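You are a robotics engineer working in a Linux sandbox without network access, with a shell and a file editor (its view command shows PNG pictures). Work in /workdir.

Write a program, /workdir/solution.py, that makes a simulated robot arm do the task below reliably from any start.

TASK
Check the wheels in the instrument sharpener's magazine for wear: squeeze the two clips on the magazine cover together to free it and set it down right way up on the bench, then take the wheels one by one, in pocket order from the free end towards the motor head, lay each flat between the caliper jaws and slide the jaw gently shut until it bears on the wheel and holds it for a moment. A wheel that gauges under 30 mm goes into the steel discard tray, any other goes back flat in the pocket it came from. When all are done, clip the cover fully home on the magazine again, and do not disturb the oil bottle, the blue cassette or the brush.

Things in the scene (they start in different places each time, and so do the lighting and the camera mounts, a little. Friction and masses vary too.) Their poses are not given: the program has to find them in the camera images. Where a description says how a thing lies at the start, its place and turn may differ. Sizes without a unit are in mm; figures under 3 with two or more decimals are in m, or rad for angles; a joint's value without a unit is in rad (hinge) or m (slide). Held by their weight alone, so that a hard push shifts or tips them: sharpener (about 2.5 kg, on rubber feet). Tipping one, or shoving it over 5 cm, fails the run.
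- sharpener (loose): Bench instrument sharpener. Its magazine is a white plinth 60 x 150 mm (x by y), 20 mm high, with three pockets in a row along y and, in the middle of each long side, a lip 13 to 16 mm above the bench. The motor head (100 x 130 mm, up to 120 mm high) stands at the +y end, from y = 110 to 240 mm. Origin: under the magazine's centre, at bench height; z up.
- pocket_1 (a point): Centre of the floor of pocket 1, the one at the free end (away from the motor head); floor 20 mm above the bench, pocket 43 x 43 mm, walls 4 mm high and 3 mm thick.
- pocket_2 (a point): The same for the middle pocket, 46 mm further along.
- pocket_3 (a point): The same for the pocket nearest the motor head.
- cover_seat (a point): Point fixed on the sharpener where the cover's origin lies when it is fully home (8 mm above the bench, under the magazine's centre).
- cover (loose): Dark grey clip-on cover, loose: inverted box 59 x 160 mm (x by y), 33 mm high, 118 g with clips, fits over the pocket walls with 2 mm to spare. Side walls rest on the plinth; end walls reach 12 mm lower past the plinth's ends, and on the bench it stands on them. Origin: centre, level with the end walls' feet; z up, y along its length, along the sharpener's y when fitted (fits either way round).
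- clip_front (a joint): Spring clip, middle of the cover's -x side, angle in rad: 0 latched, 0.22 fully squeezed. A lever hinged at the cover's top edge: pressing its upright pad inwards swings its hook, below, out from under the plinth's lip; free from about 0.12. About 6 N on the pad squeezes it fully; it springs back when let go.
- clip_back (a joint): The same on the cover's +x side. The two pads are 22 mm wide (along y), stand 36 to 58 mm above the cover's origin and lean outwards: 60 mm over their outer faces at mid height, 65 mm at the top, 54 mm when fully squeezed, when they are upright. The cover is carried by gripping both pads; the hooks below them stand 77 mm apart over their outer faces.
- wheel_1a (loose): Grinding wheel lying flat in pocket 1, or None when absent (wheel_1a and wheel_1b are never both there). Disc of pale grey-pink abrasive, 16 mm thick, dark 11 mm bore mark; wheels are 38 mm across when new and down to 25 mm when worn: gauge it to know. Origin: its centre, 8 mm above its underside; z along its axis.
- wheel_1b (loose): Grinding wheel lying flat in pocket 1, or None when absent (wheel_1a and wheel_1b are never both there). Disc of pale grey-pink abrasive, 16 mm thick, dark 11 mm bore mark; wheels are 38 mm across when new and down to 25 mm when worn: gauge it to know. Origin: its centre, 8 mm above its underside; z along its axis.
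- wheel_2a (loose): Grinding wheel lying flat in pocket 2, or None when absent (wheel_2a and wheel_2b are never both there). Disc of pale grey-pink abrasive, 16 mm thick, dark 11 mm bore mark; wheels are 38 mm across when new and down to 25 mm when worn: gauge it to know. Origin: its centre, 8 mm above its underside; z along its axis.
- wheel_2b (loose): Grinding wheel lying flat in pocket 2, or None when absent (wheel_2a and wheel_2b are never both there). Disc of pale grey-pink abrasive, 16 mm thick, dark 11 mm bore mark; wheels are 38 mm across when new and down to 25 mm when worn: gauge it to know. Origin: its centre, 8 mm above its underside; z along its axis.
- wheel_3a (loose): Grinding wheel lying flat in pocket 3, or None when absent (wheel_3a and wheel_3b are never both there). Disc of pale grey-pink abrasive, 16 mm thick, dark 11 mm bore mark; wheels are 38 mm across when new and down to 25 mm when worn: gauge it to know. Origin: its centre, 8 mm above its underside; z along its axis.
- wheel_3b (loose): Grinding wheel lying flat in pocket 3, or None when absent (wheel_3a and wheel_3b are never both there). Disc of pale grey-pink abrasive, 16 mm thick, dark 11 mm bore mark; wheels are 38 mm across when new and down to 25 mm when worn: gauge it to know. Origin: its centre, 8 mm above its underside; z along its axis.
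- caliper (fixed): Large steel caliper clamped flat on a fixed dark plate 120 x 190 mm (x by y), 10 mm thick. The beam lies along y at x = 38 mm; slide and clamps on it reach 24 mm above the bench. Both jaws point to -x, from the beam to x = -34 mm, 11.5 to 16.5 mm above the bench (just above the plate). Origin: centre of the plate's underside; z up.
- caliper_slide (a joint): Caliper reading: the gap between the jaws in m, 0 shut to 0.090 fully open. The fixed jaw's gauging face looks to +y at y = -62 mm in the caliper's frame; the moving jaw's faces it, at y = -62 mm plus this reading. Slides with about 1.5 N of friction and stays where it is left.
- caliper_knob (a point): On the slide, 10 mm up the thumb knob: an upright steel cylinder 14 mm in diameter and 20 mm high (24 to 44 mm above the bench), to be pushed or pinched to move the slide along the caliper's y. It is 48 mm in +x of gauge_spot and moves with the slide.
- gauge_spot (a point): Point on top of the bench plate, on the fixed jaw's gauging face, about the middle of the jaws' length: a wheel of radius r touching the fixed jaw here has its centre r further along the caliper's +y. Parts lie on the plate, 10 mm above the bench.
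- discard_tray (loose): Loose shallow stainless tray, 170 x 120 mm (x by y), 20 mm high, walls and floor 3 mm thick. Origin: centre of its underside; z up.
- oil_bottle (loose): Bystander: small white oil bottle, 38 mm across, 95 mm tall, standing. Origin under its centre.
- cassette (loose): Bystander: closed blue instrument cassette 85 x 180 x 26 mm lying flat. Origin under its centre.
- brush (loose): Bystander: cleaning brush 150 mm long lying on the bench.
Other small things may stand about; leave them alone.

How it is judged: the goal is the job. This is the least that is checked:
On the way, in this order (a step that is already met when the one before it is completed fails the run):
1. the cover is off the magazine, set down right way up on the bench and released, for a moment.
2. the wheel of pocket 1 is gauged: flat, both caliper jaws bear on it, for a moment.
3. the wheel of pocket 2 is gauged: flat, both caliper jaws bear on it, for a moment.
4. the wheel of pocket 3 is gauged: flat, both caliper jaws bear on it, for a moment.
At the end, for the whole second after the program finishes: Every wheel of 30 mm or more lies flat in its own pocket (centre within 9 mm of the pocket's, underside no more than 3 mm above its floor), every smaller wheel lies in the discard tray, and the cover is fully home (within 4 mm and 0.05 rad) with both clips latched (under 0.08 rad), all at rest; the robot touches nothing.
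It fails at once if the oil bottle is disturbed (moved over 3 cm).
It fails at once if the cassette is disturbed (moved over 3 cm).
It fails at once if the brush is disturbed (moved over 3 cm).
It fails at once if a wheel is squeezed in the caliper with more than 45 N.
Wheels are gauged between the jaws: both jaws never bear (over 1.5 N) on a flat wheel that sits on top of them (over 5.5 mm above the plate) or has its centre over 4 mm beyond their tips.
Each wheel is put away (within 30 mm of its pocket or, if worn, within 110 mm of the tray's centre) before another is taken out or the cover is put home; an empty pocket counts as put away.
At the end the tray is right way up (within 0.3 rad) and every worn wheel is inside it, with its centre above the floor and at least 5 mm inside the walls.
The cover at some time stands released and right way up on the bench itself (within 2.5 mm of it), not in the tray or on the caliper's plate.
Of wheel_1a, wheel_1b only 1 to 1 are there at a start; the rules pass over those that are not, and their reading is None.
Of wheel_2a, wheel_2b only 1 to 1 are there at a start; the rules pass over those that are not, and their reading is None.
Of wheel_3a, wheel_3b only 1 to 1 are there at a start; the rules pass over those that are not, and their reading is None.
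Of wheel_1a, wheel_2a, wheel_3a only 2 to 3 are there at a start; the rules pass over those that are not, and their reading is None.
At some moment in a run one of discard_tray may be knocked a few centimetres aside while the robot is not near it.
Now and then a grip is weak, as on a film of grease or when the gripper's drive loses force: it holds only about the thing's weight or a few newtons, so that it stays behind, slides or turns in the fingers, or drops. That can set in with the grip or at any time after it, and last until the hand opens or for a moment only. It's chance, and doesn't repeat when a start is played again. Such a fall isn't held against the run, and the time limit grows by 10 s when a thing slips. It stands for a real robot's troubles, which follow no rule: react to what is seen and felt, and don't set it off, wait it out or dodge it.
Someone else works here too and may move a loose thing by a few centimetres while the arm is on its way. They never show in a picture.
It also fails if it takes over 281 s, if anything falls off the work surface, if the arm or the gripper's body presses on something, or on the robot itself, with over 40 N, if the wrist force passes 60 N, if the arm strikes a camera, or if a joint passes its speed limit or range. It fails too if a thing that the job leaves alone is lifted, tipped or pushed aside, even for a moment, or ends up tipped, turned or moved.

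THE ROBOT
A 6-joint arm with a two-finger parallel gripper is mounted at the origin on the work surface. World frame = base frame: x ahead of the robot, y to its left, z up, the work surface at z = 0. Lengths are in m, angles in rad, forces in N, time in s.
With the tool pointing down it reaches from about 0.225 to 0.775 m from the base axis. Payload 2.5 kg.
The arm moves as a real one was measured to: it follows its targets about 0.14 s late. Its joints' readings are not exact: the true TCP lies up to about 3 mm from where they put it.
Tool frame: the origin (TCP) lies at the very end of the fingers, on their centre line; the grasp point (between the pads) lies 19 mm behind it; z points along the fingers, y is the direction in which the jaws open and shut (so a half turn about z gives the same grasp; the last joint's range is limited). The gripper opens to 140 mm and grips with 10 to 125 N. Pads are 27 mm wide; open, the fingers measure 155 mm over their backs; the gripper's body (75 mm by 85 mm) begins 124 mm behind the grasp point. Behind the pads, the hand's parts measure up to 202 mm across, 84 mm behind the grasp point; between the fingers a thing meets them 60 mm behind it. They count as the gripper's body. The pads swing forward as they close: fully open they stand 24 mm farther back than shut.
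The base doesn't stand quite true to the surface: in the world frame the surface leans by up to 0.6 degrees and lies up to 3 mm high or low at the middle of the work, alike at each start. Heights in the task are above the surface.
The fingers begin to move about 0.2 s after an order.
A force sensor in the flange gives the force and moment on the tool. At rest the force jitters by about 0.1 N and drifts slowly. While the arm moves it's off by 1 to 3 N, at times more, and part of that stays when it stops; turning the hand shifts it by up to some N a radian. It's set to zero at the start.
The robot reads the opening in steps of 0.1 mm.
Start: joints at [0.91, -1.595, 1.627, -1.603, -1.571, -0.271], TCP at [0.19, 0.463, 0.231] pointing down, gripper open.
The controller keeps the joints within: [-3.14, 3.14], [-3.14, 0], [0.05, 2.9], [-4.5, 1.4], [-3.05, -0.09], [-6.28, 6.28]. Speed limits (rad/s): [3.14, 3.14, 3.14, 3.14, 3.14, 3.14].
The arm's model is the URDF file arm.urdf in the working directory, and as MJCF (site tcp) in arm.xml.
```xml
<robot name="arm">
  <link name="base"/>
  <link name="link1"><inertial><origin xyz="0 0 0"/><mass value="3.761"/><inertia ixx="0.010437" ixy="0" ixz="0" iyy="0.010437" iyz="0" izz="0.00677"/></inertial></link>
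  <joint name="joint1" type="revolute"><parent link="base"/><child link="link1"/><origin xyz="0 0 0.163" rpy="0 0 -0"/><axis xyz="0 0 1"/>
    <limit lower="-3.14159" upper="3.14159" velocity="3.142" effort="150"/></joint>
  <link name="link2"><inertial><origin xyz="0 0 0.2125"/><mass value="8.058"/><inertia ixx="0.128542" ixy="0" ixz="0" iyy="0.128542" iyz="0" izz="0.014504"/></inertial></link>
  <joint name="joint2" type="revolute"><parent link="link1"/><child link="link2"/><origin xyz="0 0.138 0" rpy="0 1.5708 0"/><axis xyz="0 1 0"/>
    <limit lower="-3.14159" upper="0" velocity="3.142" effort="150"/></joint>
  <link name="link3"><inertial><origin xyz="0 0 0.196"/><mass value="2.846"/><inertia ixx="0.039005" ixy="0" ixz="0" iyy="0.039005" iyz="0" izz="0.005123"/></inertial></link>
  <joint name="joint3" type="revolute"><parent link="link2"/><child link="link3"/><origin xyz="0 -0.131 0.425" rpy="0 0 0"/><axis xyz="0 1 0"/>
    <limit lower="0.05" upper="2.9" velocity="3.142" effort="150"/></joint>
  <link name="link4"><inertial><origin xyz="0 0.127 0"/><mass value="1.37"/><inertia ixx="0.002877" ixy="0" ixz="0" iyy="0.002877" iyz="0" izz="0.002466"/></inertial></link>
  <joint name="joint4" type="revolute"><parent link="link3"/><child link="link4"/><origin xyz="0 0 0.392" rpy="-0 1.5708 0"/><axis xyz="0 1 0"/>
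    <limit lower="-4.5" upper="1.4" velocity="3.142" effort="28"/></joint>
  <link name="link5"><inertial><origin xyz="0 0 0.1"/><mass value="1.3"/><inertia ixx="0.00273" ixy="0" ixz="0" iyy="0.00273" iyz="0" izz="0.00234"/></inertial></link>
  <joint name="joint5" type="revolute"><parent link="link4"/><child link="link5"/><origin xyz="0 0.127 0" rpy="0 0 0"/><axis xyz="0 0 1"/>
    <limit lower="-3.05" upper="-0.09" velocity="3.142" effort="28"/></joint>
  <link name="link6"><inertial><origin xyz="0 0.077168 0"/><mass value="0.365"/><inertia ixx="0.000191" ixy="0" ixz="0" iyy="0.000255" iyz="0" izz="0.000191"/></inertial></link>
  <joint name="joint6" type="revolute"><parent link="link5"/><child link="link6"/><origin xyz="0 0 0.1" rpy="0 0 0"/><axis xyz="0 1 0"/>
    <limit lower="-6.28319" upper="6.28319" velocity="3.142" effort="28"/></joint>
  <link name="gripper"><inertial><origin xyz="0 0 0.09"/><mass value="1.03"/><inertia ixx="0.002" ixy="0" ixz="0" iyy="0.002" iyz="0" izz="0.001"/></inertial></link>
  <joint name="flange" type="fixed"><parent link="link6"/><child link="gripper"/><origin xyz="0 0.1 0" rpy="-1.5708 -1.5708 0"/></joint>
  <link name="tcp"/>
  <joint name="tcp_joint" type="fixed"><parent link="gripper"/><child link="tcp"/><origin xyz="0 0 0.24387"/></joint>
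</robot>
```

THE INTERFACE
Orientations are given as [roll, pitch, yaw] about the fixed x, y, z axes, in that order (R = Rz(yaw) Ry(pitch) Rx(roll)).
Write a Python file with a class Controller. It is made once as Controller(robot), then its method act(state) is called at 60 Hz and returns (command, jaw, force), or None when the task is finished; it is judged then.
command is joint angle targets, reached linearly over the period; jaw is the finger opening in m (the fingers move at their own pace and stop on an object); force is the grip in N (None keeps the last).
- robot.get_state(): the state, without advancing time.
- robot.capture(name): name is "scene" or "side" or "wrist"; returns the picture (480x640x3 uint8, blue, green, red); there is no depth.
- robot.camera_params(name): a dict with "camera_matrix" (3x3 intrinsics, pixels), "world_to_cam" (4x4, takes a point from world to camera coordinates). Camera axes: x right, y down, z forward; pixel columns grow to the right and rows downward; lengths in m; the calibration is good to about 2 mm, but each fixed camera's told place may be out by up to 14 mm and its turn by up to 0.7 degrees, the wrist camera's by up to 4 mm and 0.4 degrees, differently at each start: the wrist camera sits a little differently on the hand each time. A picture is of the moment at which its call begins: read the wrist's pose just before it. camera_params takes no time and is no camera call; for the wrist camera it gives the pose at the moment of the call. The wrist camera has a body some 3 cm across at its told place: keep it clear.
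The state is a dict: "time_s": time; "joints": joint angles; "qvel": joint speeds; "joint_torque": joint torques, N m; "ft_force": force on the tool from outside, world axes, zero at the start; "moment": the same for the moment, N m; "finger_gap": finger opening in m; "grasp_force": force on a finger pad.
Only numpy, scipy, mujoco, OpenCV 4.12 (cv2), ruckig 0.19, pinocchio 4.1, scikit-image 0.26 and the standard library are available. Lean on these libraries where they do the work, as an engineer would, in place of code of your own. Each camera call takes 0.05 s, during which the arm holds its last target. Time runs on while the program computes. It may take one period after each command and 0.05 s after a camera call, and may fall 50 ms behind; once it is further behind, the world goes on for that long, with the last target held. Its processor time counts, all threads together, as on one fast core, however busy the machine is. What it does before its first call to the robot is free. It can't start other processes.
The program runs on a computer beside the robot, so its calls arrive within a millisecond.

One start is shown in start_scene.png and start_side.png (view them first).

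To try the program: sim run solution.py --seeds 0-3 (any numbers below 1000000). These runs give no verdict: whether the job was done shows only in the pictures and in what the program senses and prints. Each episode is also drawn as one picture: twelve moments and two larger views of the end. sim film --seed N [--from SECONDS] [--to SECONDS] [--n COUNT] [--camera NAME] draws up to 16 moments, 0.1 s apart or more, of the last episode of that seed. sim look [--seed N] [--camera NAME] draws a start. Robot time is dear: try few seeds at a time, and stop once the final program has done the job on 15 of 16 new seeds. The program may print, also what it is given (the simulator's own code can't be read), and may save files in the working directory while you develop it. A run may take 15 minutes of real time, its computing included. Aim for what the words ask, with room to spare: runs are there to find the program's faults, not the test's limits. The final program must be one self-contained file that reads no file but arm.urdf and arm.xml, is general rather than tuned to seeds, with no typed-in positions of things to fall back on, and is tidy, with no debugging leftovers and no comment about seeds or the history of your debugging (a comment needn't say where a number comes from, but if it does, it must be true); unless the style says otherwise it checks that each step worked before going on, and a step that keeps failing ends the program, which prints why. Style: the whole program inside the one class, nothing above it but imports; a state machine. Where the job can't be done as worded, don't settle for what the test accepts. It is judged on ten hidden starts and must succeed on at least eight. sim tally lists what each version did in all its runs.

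```bash
cd /workdir; ls -la; cat arm.xml; sim --help; nproc
```

View /workdir/start_scene.png

View /workdir/start_side.png

```text
total 804
drwxr-xr-x  3 agent agent   4096 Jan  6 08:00 .
drwxr-xr-x 23 root  root    4096 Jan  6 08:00 ..
-rw-r--r--  1 agent agent   2854 Jan  1  1970 arm.urdf
-rw-r--r--  1 agent agent   1910 Jan  1  1970 arm.xml
drwxr-xr-x  2 agent agent   4096 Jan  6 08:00 pics
-rw-r--r--  1 agent agent 433183 Jan  1  1970 start_scene.png
-rw-r--r--  1 agent agent 366286 Jan  1  1970 start_side.png
<mujoco model="arm">
  <compiler angle="radian" eulerseq="XYZ"/>
  <worldbody>
    <body name="link1" pos="0 0 0.163" euler="0 0 -0">
      <joint name="joint1" axis="0 0 1" range="-3.14159 3.14159" armature="2.92"/>
      <inertial pos="0 0 0" mass="3.761" fullinertia="0.010437 0.010437 0.00677 0 0 0"/>
      <body name="link2" pos="0 0.138 0" euler="0 1.5708 0">
        <joint name="joint2" axis="0 1 0" range="-3.14159 0" armature="2.93"/>
        <inertial pos="0 0 0.2125" mass="8.058" fullinertia="0.128542 0.128542 0.014504 0 0 0"/>
        <body name="link3" pos="0 -0.131 0.425" euler="0 0 0">
          <joint name="joint3" axis="0 1 0" range="0.05 2.9" armature="2.59"/>
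          <inertial pos="0 0 0.196" mass="2.846" fullinertia="0.039005 0.039005 0.005123 0 0 0"/>
          <body name="link4" pos="0 0 0.392" euler="-0 1.5708 0">
            <joint name="joint4" axis="0 1 0" range="-4.5 1.4" armature="0.304"/>
            <inertial pos="0 0.127 0" mass="1.37" fullinertia="0.002877 0.002877 0.002466 0 0 0"/>
            <body name="link5" pos="0 0.127 0" euler="0 0 0">
              <joint name="joint5" axis="0 0 1" range="-3.05 -0.09" armature="0.299"/>
              <inertial pos="0 0 0.1" mass="1.3" fullinertia="0.00273 0.00273 0.00234 0 0 0"/>
              <body name="link6" pos="0 0 0.1" euler="0 0 0">
                <joint name="joint6" axis="0 1 0" range="-6.28319 6.28319" armature="0.292"/>
                <inertial pos="0 0.077168 0" mass="0.365" fullinertia="0.000191 0.000255 0.000191 0 0 0"/>
                <body name="gripper" pos="0 0.1 0" euler="-1.5708 -1.5708 0">
                  <inertial pos="0 0 0.090" mass="1.03" diaginertia="0.002 0.002 0.001"/>
                  <site name="tcp" pos="0 0 0.24387"/>
                </body>
              </body>
            </body>
          </body>
        </body>
      </body>
    </body>
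  </worldbody>
</mujoco>usage: sim [-h] {run,look,film,tally} ...

positional arguments:
  {run,look,film,tally}

options:
  -h, --help            show this help message and exit
4
```

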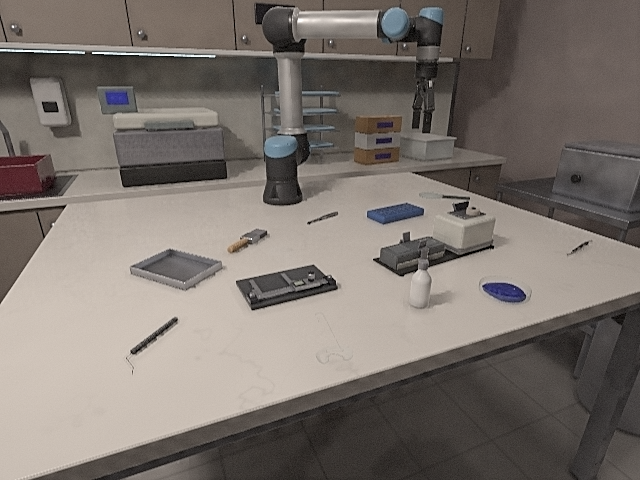

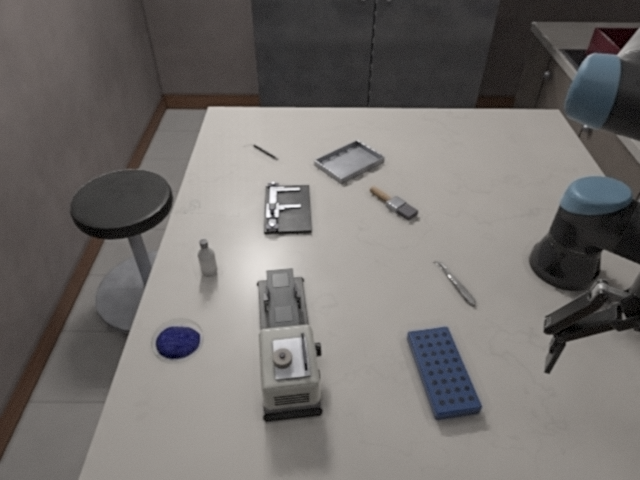

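```bash
cd /workdir; for c in run look film tally; do sim $c --help; done; ls pics; python3 -c "import sys; print(sys.version)"; python3 -c "import matplotlib" ; sim tally
```

```text
usage: sim run [-h] [--seeds SEEDS] [--film] program

positional arguments:
  program

options:
  -h, --help     show this help message and exit
  --seeds SEEDS
  --film
usage: sim look [-h] [--seed SEED] [--camera CAMERA]

options:
  -h, --help       show this help message and exit
  --seed SEED
  --camera CAMERA
usage: sim film [-h] [--seed SEED] [--from START] [--to STOP] [--n N]
                [--camera CAMERA]

options:
  -h, --help       show this help message and exit
  --seed SEED
  --from START
  --to STOP
  --n N
  --camera CAMERA
usage: sim tally [-h] [program]

positional arguments:
  program

options:
  -h, --help  show this help message and exit
3.13.15 (main, Aug  5 2026, 12:25:43) [GCC 15.3.0]
no runs yet
Traceback (most recent call last):
  File "<string>", line 1, in <module>
    import matplotlib
ModuleNotFoundError: No module named 'matplotlib'
```

```bash
cd /workdir; for s in 0 1 2 3 4 5; do sim look --seed $s; done; sim look --seed 0 --camera wrist; ls pics
```

```text
picture: /workdir/pics/look_1.png
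picture: /workdir/pics/look_2.png
picture: /workdir/pics/look_3.png
picture: /workdir/pics/look_4.png
picture: /workdir/pics/look_5.png
picture: /workdir/pics/look_6.png
picture: /workdir/pics/look_7.png
look_1.png
look_2.png
look_3.png
look_4.png
look_5.png
look_6.png
look_7.png
```

```bash
cd /workdir; python3 -c "
import cv2,numpy as np
ims=[cv2.imread(f'pics/look_{i}.png') for i in range(1,8)]
print([i.shape for i in ims])
cv2.imwrite('m.png',np.vstack([np.hstack(ims[0:3]),np.hstack(ims[3:6])]))
"
```

View /workdir/m.png

View /workdir/pics/look_7.png

```text
[(480, 640, 3), (480, 640, 3), (480, 640, 3), (480, 640, 3), (480, 640, 3), (480, 640, 3), (480, 640, 3)]
```

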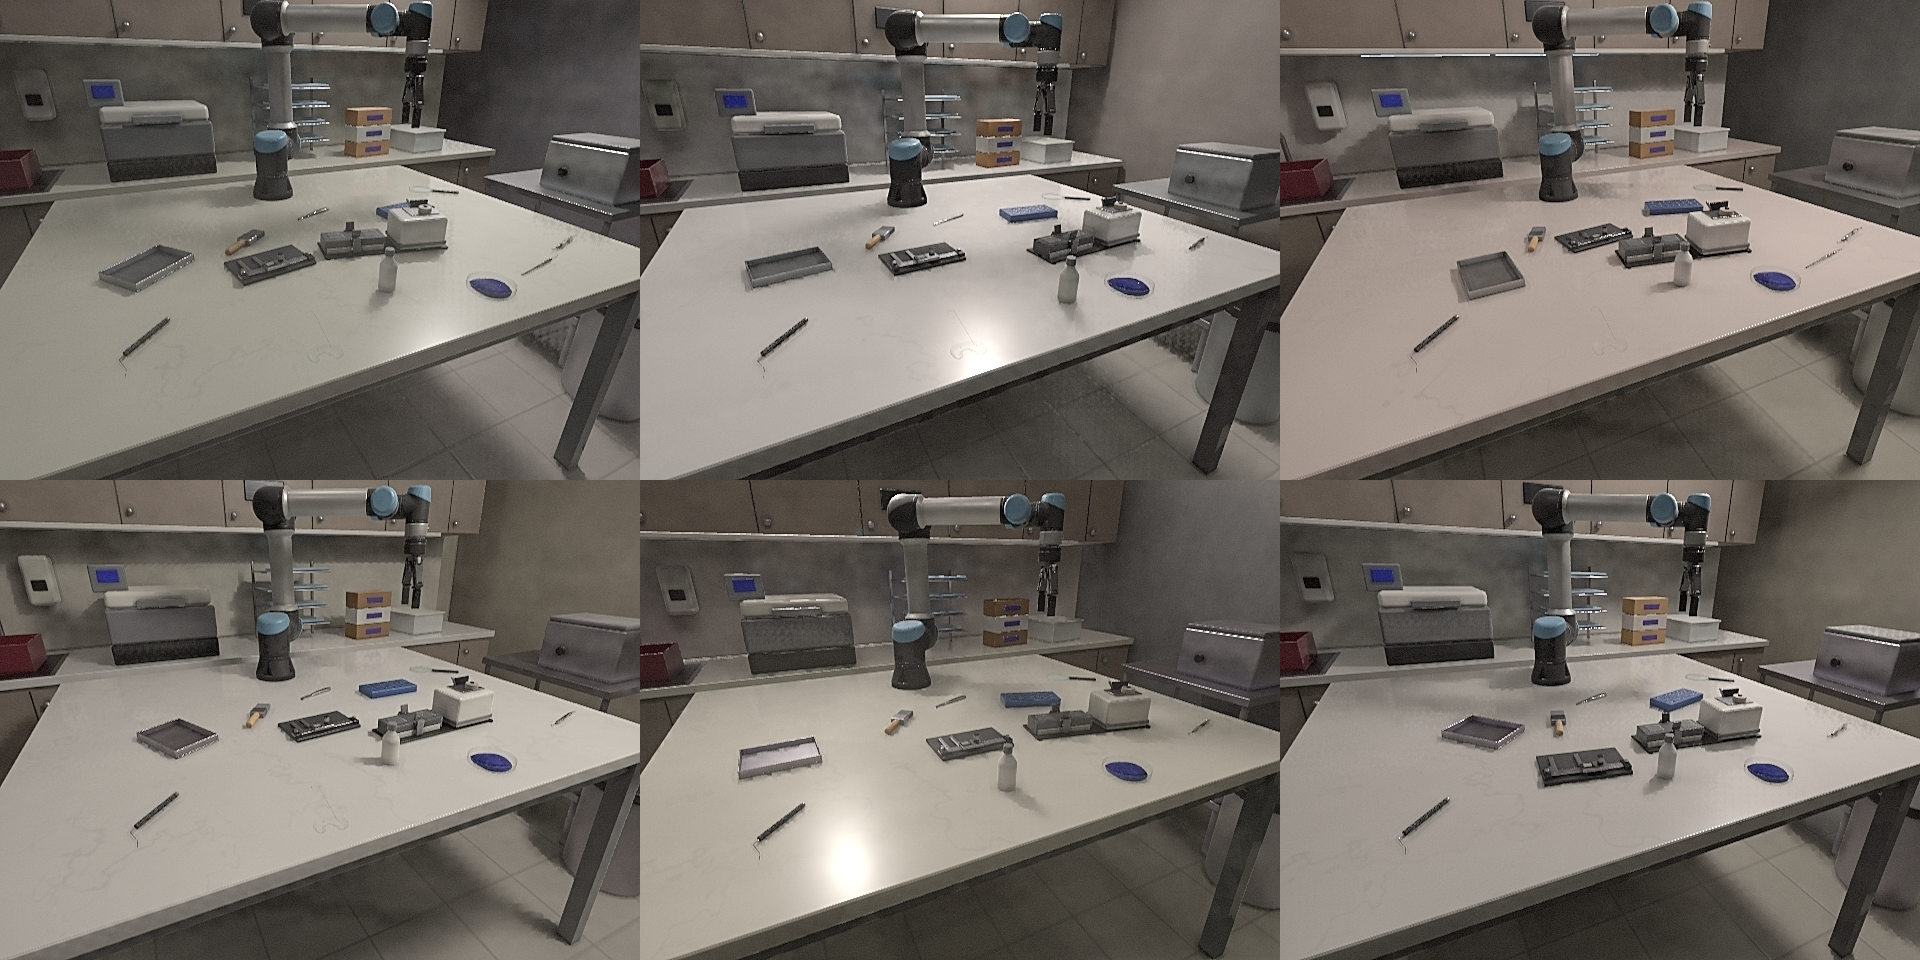

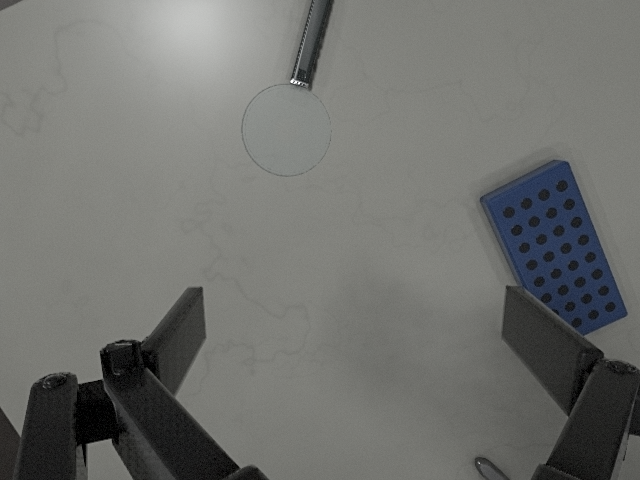

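```bash
mkdir -p /workdir/dev /workdir/data; cd /workdir; cat > dev/p0.py <<'E'
import numpy as np, cv2, mujoco, pickle, os
class Controller:
    def __init__(s, robot):
        s.r=robot
        s.m=mujoco.MjModel.from_xml_path('arm.xml'); s.d=mujoco.MjData(s.m)
        np.set_printoptions(precision=4,suppress=True)
        st=robot.get_state(); print(st, os.getcwd(), [a for a in dir(robot) if not a.startswith('_')])
        s.d.qpos[:]=st['joints']; mujoco.mj_kinematics(s.m,s.d)
        T=np.eye(4); T[:3,:3]=s.d.site_xmat[0].reshape(3,3); T[:3,3]=s.d.site_xpos[0]
        print('tcp',T)
        for c in ['scene','side','wrist']:
            p=robot.camera_params(c); print(c,p); print(np.linalg.inv(p['world_to_cam']))
        print(np.linalg.inv(T)@np.linalg.inv(p['world_to_cam']))
    def act(s,st): return None
E
sim run dev/p0.py --seeds 0-1
```

```text
seed 0: ran (1.3 s)
  peaks (forces smoothed over 0.04 s; joint_speed as a share of its limit): {'wrist_N': 0.04, 'joint_speed': 0.0}
  printed:
    {'time_s': 0.0, 'joints': array([ 0.9097, -1.5945,  1.6273, -1.6035, -1.5708, -0.2714]), 'qvel': array([ 0.0004, -0.0003, -0.0007, -0.0005, -0.0007, -0.    ]), 'joint_torque': array([ -0.1437, -22.4817, -23.7145,  -2.6491,  -0.0063,   0.0033]), 'ft_force': array([0., 0., 0.]), 'moment': array([-0.0001, -0.0012,  0.0007]), 'grasp_force': 0.0, 'finger_gap': 0.140052} /workdir ['Unreachable', 'camera_params', 'capture', 'get_state']
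    tcp [[ 0.3799  0.925  -0.      0.19  ]
     [ 0.925  -0.3799 -0.0001  0.4625]
     [-0.0001 -0.     -1.      0.2312]
     [ 0.      0.      0.      1.    ]]
    scene {'camera_matrix': array([[379.8311,   0.    , 316.4734],
           [  0.    , 379.8311, 239.0197],
           [  0.    ,   0.    ,   1.    ]]), 'world_to_cam': array([[ 0.4107,  0.9118,  0.0022, -0.1675],
           [ 0.3532, -0.1569, -0.9223, -0.1468],
           [-0.8406,  0.3795, -0.3865,  1.4546],
           [ 0.    ,  0.    ,  0.    ,  1.    ]])}
    [[ 0.4107  0.3532 -0.8406  1.3433]
     [ 0.9118 -0.1569  0.3795 -0.4224]
     [ 0.0022 -0.9223 -0.3865  0.4271]
     [ 0.      0.      0.      1.    ]]
    side {'camera_matrix': array([[501.4334,   0.    , 321.9849],
           [  0.    , 501.4334, 237.38  ],
           [  0.    ,   0.    ,   1.    ]]), 'world_to_cam': array([[-0.9996, -0.0037,  0.0269,  0.5524],
           [-0.0226,  0.6596, -0.7513,  0.0941],
           [-0.015 , -0.7516, -0.6594,  1.1271],
           [ 0.    ,  0.    ,  0.    ,  1.    ]])}
    [[-0.9996 -0.0226 -0.015   0.5712]
     [-0.0037  0.6596 -0.7516  0.7871]
     [ 0.0269 -0.7513 -0.6594  0.7991]
     [ 0.      0.      0.      1.    ]]
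    wrist {'camera_matrix': array([[454.6053,   0.    , 321.3339],
           [  0.    , 454.6053, 239.2776],
           [  0.    ,   0.    ,   1.    ]]), 'world_to_cam': array([[ 0.9251, -0.3797, -0.0005,  0.0151],
           [-0.3673, -0.8951,  0.2528,  0.45  ],
           [-0.0964, -0.2337, -0.9675,  0.587 ],
           [ 0.    ,  0.    ,  0.    ,  1.    ]])}
    [[ 0.9251 -0.3673 -0.0964  0.2079]
     [-0.3797 -0.8951 -0.2337  0.5457]
     [-0.0005  0.2528 -0.9675  0.4542]
     [ 0.      0.      0.      1.    ]]
    [[ 0.0002 -0.9675 -0.2527  0.0838]
     [ 1.      0.0004 -0.0004 -0.015 ]
     [ 0.0005 -0.2527  0.9675 -0.223 ]
     [ 0.      0.      0.      1.    ]]
seed 1: ran (1.3 s)
  peaks (forces smoothed over 0.04 s; joint_speed as a share of its limit): {'wrist_N': 0.04, 'joint_speed': 0.0}
  printed:
    {'time_s': 0.0, 'joints': array([ 0.9097, -1.5945,  1.6272, -1.6035, -1.5708, -0.2713]), 'qvel': array([-0.0002,  0.0001, -0.0006, -0.0002,  0.0008,  0.0007]), 'joint_torque': array([ -0.1419, -22.4926, -23.7104,  -2.6479,   0.0029,   0.0077]), 'ft_force': array([0., 0., 0.]), 'moment': array([0.0137, 0.0091, 0.0051]), 'grasp_force': 0.0, 'finger_gap': 0.140052} /workdir ['Unreachable', 'camera_params', 'capture', 'get_state']
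    tcp [[ 0.38    0.925  -0.      0.19  ]
     [ 0.925  -0.38    0.      0.4625]
     [-0.     -0.     -1.      0.2312]
     [ 0.      0.      0.      1.    ]]
    scene {'camera_matrix': array([[379.8311,   0.    , 316.4734],
           [  0.    , 379.8311, 239.0197],
           [  0.    ,   0.    ,   1.    ]]), 'world_to_cam': array([[ 0.4318,  0.9019,  0.0069, -0.187 ],
           [ 0.3249, -0.1484, -0.934 , -0.148 ],
           [-0.8414,  0.4056, -0.3571,  1.4506],
           [ 0.    ,  0.    ,  0.    ,  1.    ]])}
    [[ 0.4318  0.3249 -0.8414  1.3493]
     [ 0.9019 -0.1484  0.4056 -0.4416]
     [ 0.0069 -0.934  -0.3571  0.3811]
     [ 0.      0.      0.      1.    ]]
    side {'camera_matrix': array([[501.4334,   0.    , 321.9849],
           [  0.    , 501.4334, 237.38  ],
           [  0.    ,   0.    ,   1.    ]]), 'world_to_cam': array([[-0.9995,  0.032 , -0.0083,  0.5519],
           [ 0.0274,  0.6612, -0.7497,  0.0656],
           [-0.0185, -0.7495, -0.6617,  1.1496],
           [ 0.    ,  0.    ,  0.    ,  1.    ]])}
    [[-0.9995  0.0274 -0.0185  0.5711]
     [ 0.032   0.6612 -0.7495  0.8007]
     [-0.0083 -0.7497 -0.6617  0.8145]
     [ 0.      0.      0.      1.    ]]
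    wrist {'camera_matrix': array([[454.6053,   0.    , 321.3339],
           [  0.    , 454.6053, 239.2776],
           [  0.    ,   0.    ,   1.    ]]), 'world_to_cam': array([[ 0.9251, -0.3797, -0.0005,  0.0151],
           [-0.3673, -0.8951,  0.2528,  0.45  ],
           [-0.0964, -0.2337, -0.9675,  0.587 ],
           [ 0.    ,  0.    ,  0.    ,  1.    ]])}
    [[ 0.9251 -0.3673 -0.0964  0.2079]
     [-0.3797 -0.8951 -0.2337  0.5457]
     [-0.0005  0.2528 -0.9675  0.4542]
     [ 0.      0.      0.      1.    ]]
    [[ 0.0003 -0.9675 -0.2528  0.0838]
     [ 1.      0.0004 -0.0004 -0.015 ]
     [ 0.0005 -0.2528  0.9675 -0.223 ]
     [ 0.      0.      0.      1.    ]]
2 run
```

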